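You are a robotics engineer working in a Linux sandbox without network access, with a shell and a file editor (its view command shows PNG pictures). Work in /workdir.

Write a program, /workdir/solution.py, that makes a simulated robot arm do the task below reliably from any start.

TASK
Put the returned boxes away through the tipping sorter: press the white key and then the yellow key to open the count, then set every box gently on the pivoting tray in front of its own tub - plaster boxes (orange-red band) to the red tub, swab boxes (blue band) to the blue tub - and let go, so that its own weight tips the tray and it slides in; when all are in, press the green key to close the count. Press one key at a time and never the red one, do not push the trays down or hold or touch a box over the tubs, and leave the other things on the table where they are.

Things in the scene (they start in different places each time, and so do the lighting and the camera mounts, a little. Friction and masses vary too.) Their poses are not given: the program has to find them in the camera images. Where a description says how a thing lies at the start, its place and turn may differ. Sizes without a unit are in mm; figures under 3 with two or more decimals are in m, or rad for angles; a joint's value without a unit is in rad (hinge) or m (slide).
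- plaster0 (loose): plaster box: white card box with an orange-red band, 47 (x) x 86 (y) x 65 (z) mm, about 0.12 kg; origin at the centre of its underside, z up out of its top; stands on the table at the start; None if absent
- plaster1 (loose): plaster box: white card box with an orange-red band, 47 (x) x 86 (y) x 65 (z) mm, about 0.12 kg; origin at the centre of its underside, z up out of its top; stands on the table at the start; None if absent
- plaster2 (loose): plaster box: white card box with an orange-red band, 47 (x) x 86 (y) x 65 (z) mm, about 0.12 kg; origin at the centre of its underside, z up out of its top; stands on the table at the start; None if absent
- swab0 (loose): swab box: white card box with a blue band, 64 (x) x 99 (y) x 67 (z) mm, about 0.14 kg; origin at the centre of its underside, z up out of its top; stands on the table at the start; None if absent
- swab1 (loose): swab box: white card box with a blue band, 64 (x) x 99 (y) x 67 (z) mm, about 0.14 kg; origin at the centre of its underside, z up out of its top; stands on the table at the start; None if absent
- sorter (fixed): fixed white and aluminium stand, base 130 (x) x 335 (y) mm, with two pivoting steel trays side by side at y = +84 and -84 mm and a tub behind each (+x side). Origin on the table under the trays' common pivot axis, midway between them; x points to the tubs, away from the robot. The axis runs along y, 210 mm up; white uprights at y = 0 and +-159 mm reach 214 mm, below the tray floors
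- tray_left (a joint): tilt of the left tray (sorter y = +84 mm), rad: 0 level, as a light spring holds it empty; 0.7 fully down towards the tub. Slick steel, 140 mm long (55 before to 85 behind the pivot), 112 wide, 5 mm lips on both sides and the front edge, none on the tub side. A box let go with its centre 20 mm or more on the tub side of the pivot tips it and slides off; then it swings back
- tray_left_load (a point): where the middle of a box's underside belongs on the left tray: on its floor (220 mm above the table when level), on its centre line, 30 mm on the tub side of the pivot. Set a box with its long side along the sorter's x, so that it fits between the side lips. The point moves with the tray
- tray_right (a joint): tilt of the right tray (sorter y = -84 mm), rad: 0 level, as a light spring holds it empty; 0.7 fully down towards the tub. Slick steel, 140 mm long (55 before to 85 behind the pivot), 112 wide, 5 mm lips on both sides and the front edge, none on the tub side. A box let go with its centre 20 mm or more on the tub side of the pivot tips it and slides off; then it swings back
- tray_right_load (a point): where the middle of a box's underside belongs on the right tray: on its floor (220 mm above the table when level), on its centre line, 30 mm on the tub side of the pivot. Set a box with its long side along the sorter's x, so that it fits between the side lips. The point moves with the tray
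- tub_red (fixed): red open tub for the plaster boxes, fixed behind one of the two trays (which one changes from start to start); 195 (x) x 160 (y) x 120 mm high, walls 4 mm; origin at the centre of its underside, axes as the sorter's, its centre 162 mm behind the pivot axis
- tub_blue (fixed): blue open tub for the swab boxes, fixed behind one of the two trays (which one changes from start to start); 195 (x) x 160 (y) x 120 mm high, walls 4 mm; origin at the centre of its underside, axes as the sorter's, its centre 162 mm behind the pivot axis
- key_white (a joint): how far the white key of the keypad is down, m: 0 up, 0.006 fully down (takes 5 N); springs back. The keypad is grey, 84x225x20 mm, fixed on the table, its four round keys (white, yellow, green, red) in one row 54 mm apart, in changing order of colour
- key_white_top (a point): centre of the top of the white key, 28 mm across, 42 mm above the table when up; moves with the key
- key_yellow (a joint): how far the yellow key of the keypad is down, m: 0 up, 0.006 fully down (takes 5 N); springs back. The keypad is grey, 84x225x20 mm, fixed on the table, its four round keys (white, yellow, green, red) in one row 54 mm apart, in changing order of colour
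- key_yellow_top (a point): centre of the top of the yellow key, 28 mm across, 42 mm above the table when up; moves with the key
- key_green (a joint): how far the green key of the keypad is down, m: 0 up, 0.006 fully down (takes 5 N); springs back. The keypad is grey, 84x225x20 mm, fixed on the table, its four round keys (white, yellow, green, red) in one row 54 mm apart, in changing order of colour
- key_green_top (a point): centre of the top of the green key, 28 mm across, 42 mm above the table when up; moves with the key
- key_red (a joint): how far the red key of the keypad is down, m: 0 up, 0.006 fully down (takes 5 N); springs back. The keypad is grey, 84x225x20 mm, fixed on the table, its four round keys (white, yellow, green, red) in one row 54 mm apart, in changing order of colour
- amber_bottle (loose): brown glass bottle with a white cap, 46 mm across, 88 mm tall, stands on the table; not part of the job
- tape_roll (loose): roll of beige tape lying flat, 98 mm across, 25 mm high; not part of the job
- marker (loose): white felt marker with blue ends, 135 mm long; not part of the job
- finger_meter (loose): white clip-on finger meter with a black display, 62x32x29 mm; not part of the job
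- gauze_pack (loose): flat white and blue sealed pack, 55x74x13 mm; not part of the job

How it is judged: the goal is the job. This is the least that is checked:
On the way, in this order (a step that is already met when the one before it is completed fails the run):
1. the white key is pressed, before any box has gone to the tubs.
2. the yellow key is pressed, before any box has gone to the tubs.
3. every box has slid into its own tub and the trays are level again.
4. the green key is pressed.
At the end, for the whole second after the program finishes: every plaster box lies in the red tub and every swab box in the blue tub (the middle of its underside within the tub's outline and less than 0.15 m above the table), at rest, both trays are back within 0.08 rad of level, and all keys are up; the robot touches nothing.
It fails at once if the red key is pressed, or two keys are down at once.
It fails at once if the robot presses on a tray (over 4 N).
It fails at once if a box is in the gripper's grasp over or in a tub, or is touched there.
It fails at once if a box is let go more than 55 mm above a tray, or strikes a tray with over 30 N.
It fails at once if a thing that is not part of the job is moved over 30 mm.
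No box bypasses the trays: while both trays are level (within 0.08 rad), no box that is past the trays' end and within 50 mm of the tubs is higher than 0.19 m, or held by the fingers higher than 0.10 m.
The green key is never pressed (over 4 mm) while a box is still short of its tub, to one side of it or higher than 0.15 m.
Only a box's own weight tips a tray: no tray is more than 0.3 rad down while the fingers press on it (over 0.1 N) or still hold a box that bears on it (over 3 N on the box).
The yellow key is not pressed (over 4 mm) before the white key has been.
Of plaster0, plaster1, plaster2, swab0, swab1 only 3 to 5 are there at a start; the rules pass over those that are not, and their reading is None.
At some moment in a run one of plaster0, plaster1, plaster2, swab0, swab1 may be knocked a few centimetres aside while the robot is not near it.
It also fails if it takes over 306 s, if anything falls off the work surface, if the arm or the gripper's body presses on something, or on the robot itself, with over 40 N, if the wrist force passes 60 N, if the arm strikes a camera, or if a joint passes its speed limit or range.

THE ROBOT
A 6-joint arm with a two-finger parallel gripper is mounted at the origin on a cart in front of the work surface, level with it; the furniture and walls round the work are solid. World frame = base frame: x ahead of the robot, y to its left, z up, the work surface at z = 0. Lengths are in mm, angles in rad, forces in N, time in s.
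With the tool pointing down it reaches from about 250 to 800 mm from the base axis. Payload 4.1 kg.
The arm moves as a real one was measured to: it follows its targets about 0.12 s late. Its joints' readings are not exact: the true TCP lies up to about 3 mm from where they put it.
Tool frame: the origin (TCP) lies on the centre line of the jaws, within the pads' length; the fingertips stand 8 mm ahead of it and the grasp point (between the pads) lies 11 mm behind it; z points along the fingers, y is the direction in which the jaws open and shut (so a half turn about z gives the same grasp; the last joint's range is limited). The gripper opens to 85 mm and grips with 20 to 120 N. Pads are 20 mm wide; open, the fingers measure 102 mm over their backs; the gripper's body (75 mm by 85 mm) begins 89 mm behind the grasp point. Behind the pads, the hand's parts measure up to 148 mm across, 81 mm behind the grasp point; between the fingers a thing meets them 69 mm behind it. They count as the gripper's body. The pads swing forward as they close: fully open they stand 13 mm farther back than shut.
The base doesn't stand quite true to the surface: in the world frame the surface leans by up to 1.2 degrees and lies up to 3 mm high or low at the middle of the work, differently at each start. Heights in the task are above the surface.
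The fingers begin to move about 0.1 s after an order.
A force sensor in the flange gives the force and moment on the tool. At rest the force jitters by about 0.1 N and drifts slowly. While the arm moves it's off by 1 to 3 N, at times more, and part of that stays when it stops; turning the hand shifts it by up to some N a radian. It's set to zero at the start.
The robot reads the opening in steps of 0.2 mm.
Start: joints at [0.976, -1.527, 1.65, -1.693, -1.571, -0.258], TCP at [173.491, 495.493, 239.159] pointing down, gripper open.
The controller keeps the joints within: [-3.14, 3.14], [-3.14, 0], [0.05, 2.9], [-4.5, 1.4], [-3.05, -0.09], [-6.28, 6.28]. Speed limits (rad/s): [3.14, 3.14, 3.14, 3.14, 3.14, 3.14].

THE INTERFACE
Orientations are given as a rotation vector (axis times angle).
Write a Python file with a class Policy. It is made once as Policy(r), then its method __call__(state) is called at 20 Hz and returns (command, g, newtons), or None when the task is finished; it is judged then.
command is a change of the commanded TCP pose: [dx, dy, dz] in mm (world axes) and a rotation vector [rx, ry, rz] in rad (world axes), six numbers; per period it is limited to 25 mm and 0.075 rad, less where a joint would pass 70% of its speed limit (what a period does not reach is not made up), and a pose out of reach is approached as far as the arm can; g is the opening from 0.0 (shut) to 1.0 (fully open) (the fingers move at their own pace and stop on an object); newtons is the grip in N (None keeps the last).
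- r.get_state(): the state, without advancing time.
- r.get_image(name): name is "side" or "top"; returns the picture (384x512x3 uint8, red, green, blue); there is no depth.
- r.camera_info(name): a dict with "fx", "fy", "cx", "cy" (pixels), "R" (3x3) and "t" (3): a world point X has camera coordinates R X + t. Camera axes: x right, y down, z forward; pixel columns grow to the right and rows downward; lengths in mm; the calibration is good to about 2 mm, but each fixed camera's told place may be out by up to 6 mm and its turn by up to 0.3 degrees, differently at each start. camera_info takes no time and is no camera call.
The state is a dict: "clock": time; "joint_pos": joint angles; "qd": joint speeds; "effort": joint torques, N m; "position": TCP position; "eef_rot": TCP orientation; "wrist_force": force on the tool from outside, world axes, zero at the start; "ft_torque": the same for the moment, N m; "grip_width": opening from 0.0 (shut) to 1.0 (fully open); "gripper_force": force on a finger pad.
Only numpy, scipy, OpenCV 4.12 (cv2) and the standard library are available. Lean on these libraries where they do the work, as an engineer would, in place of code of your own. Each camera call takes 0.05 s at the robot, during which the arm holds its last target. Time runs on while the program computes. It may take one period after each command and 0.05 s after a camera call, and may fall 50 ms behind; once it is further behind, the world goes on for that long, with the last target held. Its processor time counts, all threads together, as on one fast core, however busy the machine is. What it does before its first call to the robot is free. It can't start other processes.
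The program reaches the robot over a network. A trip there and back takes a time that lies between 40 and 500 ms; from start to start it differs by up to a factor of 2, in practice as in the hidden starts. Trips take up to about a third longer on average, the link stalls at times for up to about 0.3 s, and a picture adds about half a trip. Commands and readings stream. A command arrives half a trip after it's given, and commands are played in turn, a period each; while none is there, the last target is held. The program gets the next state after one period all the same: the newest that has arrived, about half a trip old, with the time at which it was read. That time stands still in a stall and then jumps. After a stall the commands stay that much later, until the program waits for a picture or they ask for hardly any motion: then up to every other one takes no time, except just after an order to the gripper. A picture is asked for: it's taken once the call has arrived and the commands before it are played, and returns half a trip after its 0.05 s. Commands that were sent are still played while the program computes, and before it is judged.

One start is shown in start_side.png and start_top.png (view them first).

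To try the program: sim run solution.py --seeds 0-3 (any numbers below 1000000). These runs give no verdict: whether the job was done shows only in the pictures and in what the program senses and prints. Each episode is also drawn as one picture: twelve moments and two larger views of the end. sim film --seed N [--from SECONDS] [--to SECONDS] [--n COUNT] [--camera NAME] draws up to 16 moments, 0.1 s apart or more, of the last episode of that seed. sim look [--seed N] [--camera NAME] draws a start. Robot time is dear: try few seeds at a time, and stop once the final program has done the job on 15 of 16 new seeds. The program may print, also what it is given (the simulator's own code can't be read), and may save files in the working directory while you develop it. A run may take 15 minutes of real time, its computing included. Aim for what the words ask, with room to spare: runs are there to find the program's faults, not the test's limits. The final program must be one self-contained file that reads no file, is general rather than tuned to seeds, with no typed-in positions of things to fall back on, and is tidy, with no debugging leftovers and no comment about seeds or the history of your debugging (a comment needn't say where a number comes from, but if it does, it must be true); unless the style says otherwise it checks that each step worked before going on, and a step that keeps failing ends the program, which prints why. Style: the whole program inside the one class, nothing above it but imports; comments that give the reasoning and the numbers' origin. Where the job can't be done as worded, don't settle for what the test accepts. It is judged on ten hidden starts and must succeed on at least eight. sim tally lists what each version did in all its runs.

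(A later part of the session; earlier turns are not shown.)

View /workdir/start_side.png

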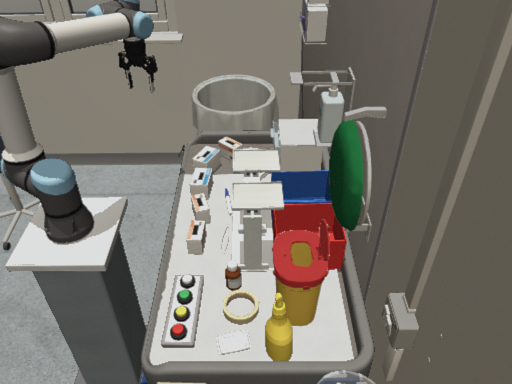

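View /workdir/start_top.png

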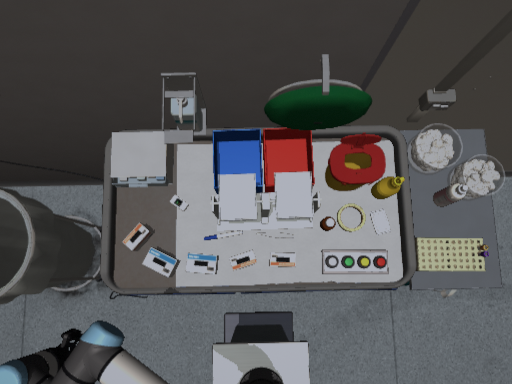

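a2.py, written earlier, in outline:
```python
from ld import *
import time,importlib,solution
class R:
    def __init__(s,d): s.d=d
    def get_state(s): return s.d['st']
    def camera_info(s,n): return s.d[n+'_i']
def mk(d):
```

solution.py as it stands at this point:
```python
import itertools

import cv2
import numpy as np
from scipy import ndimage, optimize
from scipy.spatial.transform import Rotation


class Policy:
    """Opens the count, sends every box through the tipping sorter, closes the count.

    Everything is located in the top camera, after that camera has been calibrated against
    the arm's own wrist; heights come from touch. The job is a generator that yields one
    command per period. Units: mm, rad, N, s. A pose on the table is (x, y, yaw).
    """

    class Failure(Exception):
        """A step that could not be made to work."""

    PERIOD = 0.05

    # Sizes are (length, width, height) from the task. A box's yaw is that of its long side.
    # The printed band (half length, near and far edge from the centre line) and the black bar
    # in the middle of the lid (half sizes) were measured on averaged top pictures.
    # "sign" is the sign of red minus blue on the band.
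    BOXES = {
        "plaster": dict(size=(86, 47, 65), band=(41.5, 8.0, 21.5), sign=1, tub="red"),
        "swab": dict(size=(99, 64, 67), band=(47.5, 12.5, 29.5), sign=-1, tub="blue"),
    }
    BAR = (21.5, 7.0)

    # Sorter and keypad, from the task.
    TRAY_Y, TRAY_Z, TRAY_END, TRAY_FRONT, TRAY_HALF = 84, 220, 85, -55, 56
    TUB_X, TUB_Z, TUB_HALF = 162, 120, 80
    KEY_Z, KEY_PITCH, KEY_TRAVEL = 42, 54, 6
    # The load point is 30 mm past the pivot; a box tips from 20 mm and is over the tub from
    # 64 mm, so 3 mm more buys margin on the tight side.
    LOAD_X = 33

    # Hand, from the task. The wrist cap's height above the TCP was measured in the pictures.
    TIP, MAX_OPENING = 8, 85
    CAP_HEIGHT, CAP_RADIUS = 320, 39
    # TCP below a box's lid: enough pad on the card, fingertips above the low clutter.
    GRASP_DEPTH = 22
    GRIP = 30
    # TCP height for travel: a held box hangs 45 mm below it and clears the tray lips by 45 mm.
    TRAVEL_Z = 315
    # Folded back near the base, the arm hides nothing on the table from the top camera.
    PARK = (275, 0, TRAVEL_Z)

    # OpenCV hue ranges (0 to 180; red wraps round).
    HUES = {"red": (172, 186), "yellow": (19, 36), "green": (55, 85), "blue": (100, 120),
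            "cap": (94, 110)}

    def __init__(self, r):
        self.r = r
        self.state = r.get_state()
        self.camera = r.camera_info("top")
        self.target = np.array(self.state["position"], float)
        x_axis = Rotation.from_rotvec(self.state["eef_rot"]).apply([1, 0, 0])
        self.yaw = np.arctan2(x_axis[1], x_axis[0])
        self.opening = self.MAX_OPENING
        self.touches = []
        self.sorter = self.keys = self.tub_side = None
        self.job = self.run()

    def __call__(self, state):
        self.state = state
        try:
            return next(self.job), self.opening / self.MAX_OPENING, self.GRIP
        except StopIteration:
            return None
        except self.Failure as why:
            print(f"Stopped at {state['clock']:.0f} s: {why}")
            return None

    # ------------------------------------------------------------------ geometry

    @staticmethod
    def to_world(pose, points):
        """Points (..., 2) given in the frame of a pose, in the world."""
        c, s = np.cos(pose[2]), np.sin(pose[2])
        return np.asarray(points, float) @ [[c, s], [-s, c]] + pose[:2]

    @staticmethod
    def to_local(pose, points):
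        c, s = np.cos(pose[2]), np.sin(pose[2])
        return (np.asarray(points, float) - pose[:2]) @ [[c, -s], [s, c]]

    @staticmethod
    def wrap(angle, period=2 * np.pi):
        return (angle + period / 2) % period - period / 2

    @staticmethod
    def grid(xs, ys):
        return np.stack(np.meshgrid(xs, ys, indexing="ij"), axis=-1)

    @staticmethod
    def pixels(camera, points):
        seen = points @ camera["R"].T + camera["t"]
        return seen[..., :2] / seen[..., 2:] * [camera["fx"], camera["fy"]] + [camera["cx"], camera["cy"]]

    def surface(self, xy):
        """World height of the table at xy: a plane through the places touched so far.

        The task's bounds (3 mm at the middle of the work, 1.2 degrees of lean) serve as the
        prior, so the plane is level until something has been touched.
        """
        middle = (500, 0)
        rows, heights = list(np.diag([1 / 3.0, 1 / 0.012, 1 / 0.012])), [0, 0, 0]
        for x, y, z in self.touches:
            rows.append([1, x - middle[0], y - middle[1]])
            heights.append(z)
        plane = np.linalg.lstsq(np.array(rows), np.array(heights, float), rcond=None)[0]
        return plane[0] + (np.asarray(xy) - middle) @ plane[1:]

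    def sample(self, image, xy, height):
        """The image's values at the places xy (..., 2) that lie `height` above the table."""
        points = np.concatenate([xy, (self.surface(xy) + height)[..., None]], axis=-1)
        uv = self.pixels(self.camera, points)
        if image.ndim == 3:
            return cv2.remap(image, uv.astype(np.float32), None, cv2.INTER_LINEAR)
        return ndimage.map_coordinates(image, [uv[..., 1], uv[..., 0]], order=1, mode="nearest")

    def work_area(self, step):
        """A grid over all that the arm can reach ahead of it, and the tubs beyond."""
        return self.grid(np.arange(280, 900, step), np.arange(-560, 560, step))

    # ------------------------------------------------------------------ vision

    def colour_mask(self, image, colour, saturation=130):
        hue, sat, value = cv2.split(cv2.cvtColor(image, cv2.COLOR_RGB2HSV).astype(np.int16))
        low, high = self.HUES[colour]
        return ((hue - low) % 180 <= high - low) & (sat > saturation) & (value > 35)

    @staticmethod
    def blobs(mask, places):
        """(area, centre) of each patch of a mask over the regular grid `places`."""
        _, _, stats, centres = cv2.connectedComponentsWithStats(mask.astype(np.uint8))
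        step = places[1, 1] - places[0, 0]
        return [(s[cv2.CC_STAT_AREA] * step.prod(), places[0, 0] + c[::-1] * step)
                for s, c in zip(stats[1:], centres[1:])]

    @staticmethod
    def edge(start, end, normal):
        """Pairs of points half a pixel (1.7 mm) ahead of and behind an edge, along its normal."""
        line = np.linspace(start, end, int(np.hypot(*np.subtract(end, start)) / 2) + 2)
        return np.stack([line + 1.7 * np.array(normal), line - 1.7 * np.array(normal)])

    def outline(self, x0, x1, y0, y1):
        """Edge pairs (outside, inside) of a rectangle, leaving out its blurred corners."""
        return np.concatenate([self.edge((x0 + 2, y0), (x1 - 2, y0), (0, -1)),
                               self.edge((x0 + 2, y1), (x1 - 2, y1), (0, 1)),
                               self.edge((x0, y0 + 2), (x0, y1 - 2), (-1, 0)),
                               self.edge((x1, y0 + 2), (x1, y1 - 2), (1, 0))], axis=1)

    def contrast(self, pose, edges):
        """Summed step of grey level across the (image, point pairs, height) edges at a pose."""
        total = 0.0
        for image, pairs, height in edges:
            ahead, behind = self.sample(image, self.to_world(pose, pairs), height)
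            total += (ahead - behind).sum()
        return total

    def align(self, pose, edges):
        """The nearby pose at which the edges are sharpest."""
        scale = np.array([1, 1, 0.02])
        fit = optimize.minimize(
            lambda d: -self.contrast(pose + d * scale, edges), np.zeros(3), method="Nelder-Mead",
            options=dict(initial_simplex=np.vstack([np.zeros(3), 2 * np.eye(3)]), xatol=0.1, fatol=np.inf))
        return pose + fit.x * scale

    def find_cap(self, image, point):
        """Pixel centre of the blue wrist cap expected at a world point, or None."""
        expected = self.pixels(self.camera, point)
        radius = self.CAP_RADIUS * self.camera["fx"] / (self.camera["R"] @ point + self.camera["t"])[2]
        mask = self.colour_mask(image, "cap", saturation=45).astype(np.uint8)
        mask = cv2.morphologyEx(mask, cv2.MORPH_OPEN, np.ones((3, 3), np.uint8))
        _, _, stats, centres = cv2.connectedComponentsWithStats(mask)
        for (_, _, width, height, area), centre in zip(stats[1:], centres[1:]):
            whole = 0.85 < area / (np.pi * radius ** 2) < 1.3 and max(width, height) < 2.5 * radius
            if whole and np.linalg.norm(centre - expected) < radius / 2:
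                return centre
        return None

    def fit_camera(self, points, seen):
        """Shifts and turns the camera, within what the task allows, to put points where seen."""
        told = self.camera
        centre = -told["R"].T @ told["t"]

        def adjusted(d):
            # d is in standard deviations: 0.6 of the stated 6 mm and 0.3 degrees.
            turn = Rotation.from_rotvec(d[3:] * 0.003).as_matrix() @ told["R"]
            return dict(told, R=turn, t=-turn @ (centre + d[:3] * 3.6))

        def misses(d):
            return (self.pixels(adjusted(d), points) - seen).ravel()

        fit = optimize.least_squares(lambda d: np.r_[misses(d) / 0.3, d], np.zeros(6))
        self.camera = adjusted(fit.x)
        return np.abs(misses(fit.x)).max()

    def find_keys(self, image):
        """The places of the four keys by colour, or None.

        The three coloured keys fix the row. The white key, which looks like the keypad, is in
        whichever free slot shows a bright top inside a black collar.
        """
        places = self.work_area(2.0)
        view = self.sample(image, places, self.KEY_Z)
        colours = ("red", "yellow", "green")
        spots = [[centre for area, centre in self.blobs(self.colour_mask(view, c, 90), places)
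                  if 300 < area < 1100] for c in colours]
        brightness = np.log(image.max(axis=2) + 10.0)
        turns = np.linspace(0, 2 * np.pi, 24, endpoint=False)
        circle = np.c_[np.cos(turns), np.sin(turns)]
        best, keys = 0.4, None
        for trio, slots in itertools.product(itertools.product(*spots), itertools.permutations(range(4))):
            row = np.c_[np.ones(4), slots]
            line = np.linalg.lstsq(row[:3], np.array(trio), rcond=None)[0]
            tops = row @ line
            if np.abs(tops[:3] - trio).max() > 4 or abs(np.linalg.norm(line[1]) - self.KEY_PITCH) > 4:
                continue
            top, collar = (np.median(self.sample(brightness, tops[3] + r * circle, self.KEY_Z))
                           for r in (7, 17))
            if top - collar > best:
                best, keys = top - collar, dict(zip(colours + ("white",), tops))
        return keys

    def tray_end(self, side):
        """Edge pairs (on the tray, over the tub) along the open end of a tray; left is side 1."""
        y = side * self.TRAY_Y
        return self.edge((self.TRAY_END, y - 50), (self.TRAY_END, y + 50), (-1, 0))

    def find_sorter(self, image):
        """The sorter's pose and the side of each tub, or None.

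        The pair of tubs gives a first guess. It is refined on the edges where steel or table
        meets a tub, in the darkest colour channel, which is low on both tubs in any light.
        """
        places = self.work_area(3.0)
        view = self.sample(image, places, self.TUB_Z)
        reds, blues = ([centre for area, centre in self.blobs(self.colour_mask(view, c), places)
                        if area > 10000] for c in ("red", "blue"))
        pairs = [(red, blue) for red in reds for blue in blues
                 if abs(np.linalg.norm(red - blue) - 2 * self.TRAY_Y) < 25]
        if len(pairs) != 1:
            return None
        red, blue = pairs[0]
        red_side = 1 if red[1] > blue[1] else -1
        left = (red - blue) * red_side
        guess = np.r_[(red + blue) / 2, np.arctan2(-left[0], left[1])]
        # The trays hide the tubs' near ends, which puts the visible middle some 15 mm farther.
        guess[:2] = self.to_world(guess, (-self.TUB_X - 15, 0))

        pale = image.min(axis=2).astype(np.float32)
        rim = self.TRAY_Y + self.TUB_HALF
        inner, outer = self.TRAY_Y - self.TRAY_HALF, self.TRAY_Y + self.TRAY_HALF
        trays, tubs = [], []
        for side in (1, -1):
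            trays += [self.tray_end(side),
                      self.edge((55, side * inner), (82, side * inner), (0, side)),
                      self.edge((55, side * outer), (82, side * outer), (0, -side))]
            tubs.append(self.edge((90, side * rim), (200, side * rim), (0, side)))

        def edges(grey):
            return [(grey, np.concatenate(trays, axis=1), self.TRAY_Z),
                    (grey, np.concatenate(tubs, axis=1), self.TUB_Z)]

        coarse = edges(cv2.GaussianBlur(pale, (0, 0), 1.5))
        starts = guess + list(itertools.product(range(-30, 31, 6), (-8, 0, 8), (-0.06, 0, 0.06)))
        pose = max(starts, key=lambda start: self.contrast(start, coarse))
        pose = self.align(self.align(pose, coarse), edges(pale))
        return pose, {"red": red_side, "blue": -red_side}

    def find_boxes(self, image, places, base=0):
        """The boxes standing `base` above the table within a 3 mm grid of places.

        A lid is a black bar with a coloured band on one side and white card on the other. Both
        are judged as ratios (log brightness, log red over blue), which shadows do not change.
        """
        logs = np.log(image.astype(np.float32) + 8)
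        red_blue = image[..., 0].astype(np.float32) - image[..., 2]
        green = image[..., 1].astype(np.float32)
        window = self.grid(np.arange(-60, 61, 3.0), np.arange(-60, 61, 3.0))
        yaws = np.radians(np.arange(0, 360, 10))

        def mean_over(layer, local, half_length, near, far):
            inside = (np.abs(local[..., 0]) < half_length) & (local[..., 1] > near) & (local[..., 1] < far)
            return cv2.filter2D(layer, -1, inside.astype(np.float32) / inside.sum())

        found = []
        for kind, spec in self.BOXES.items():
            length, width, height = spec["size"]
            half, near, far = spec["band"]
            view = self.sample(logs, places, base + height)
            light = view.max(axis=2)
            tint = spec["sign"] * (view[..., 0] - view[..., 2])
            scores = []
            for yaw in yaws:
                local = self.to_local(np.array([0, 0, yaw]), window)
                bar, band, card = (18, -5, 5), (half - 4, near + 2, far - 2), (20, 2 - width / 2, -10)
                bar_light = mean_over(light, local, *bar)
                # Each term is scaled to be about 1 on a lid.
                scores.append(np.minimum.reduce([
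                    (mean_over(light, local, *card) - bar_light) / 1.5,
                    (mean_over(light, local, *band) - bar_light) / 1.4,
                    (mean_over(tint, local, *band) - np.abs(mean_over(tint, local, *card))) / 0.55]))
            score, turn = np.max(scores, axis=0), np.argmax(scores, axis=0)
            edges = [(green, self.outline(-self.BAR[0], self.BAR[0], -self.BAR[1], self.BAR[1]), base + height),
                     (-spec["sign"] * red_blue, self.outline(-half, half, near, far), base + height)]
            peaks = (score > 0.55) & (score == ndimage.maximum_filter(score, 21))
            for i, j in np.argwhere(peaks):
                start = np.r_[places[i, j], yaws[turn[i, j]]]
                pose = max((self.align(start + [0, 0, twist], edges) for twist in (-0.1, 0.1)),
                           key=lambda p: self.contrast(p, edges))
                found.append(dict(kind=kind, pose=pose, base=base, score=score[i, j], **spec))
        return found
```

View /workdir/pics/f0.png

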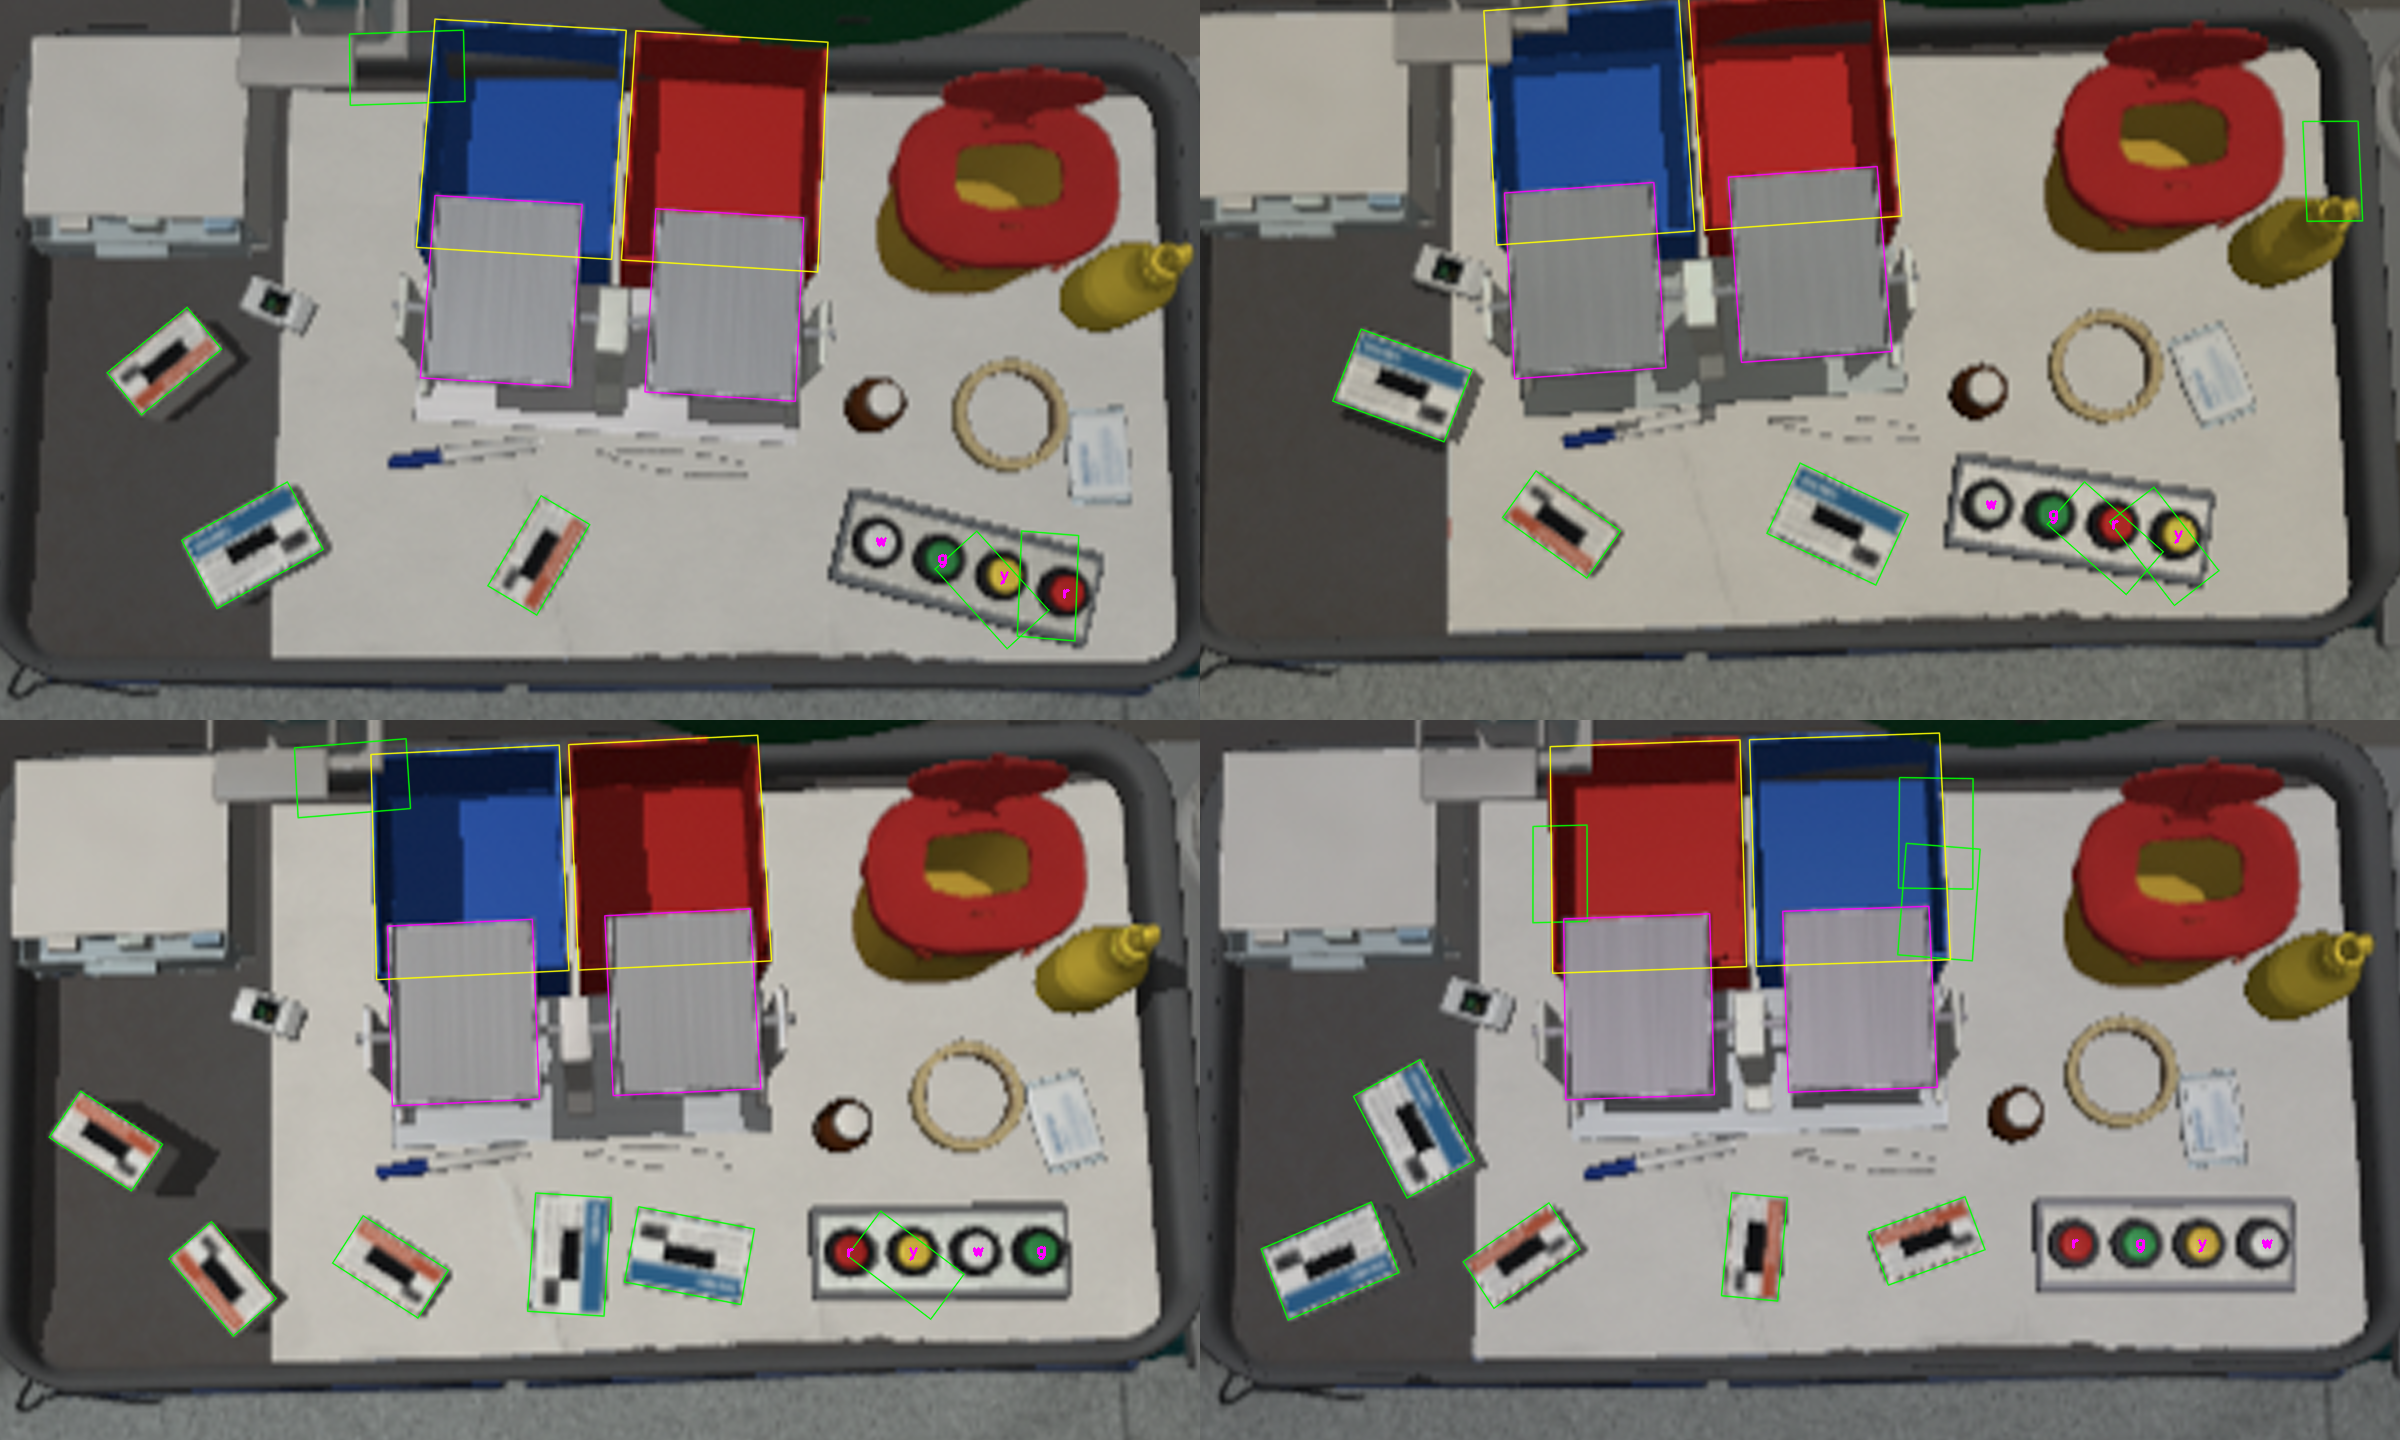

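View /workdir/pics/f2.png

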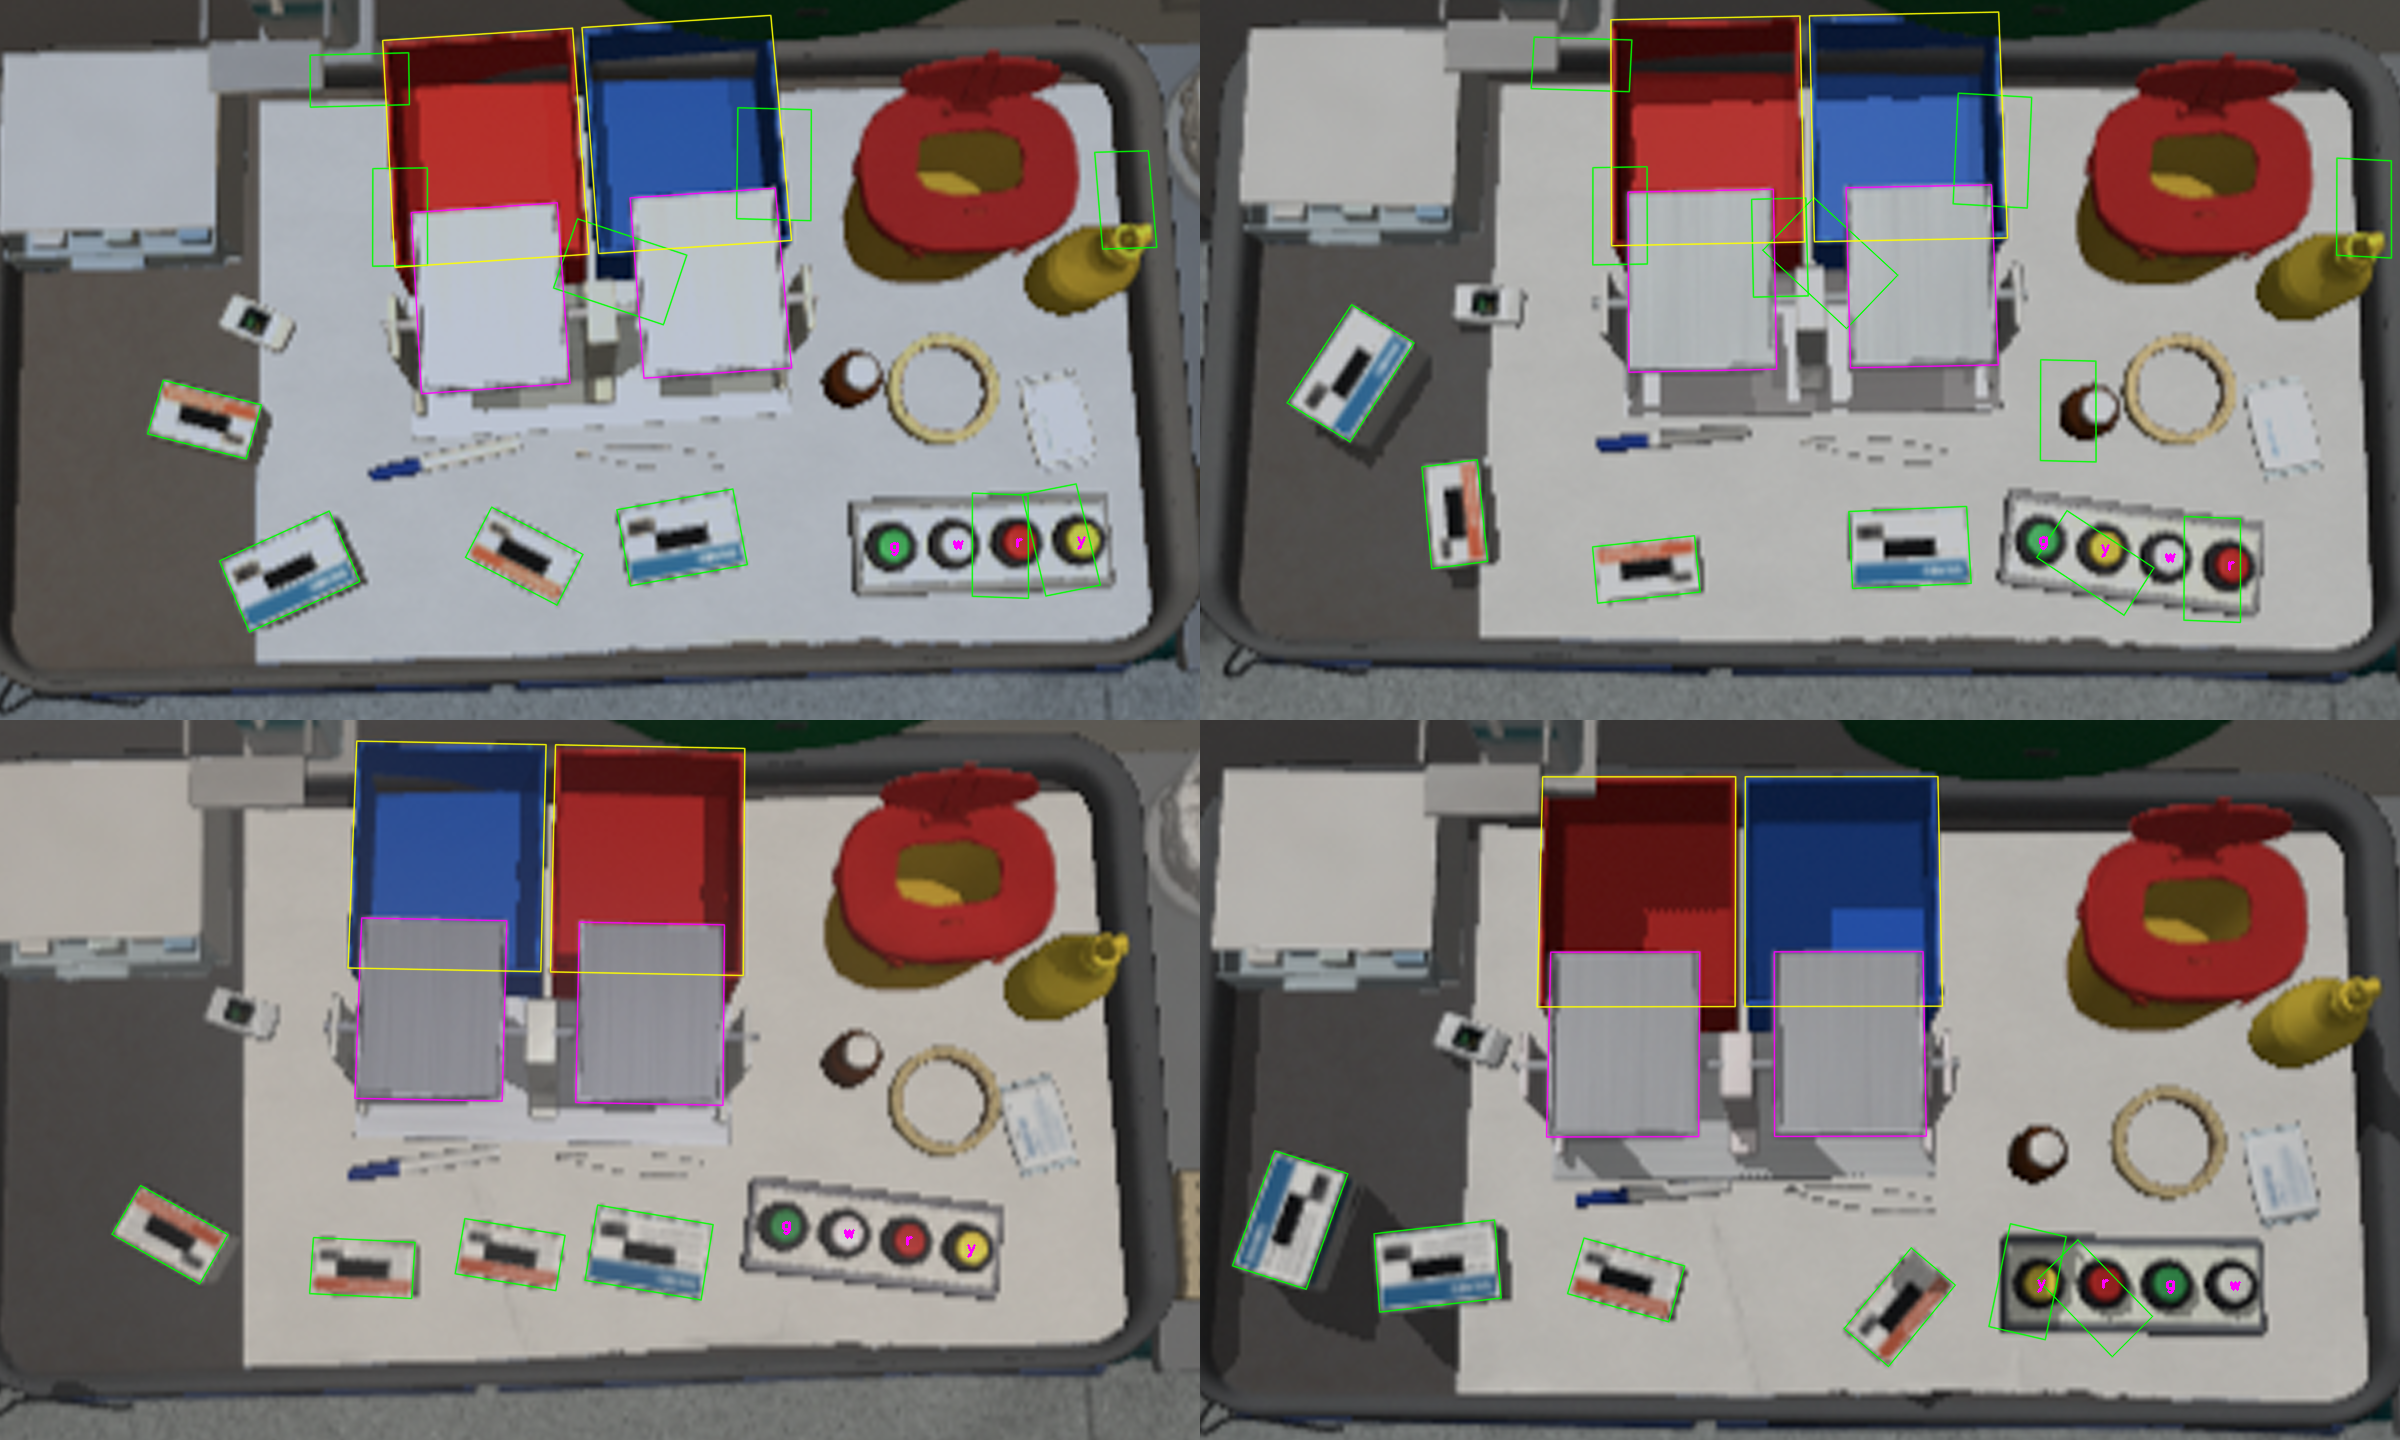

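```bash
cd /workdir; python3 - <<'E'
s=open('solution.py').read()
s=s.replace('''            peaks = (score > 0.55) & (score''','''            peaks = (score > 0.4) & (score''')
s=s.replace('''                found.append(dict(kind=kind, pose=pose, base=base, score=score[i, j], **spec))
        return found
''','''                likeness = self.lid_likeness(green, spec["sign"] * red_blue, pose, spec, base)
                if likeness > 0.0:
                    found.append(dict(kind=kind, pose=pose, base=base, score=likeness, **spec))
        return found

    def lid_likeness(self, light, tint, pose, spec, base):
        """How well a whole lid matches its print: the lesser of the bar's and band's correlation."""
        length, width, height = spec["size"]
        local = self.grid(np.arange(4 - length / 2, length / 2 - 3, 2.0),
                          np.arange(4 - width / 2, width / 2 - 3, 2.0)).reshape(-1, 2)
        light, tint = (self.sample(layer, self.to_world(pose, local), base + height) for layer in (light, tint))
        band = local[:, 1] > spec["band"][1]
        card = (np.abs(local) > self.BAR).any(axis=1)
        with np.errstate(invalid="ignore", divide="ignore"):
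            return np.min([np.corrcoef(tint, band)[0, 1], np.corrcoef(light[~band], card[~band])[0, 1]])
''')
s=s.replace("np.argwhere(peaks)","np.argwhere(peaks)").replace("maximum_filter(score, 21)","maximum_filter(score, 15)")
open('solution.py','w').write(s)
E
python3 - <<'E'
from a2 import *
for k,d in enumerate(D):
    P=mk(d);t=time.process_time();B=P.find_boxes(d['top'],P.work_area(3.)[:135]);print(k,sorted([round(float(b['score']),2) for b in B])[::-1][:8],round(time.process_time()-t,2))
E
```

```text
0 [0.9, 0.9, 0.81, 0.43, 0.42] 1.49
1 [0.91, 0.81, 0.81, 0.49, 0.45, 0.31, 0.28, 0.12] 1.33
2 [0.9, 0.9, 0.9, 0.8, 0.8, 0.46, 0.39, 0.37] 1.54
3 [0.91, 0.91, 0.9, 0.81, 0.8, 0.5, 0.45, 0.45] 1.42
4 [0.92, 0.92, 0.91, 0.84, 0.5, 0.43, 0.39, 0.32] 1.64
5 [0.92, 0.92, 0.92, 0.84, 0.83, 0.5, 0.47, 0.46] 1.85
6 [0.92, 0.9, 0.9, 0.84, 0.83, 0.47, 0.27] 1.57
7 [0.91, 0.91, 0.91, 0.85, 0.82, 0.48, 0.44, 0.33] 1.76
8 [0.92, 0.92, 0.84, 0.83, 0.47, 0.47, 0.45, 0.29] 1.6
9 [0.92, 0.91, 0.84, 0.83, 0.57, 0.44, 0.44, 0.43] 1.64
10 [0.9, 0.89, 0.89, 0.77, 0.45, 0.44, 0.32] 1.54
11 [0.91, 0.84, 0.79, 0.79, 0.47, 0.33, 0.3, 0.23] 1.64
12 [0.92, 0.91, 0.85, 0.49, 0.41, 0.36, 0.32, 0.25] 1.57
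13 [0.9, 0.89, 0.89, 0.79, 0.78, 0.43] 1.5
```

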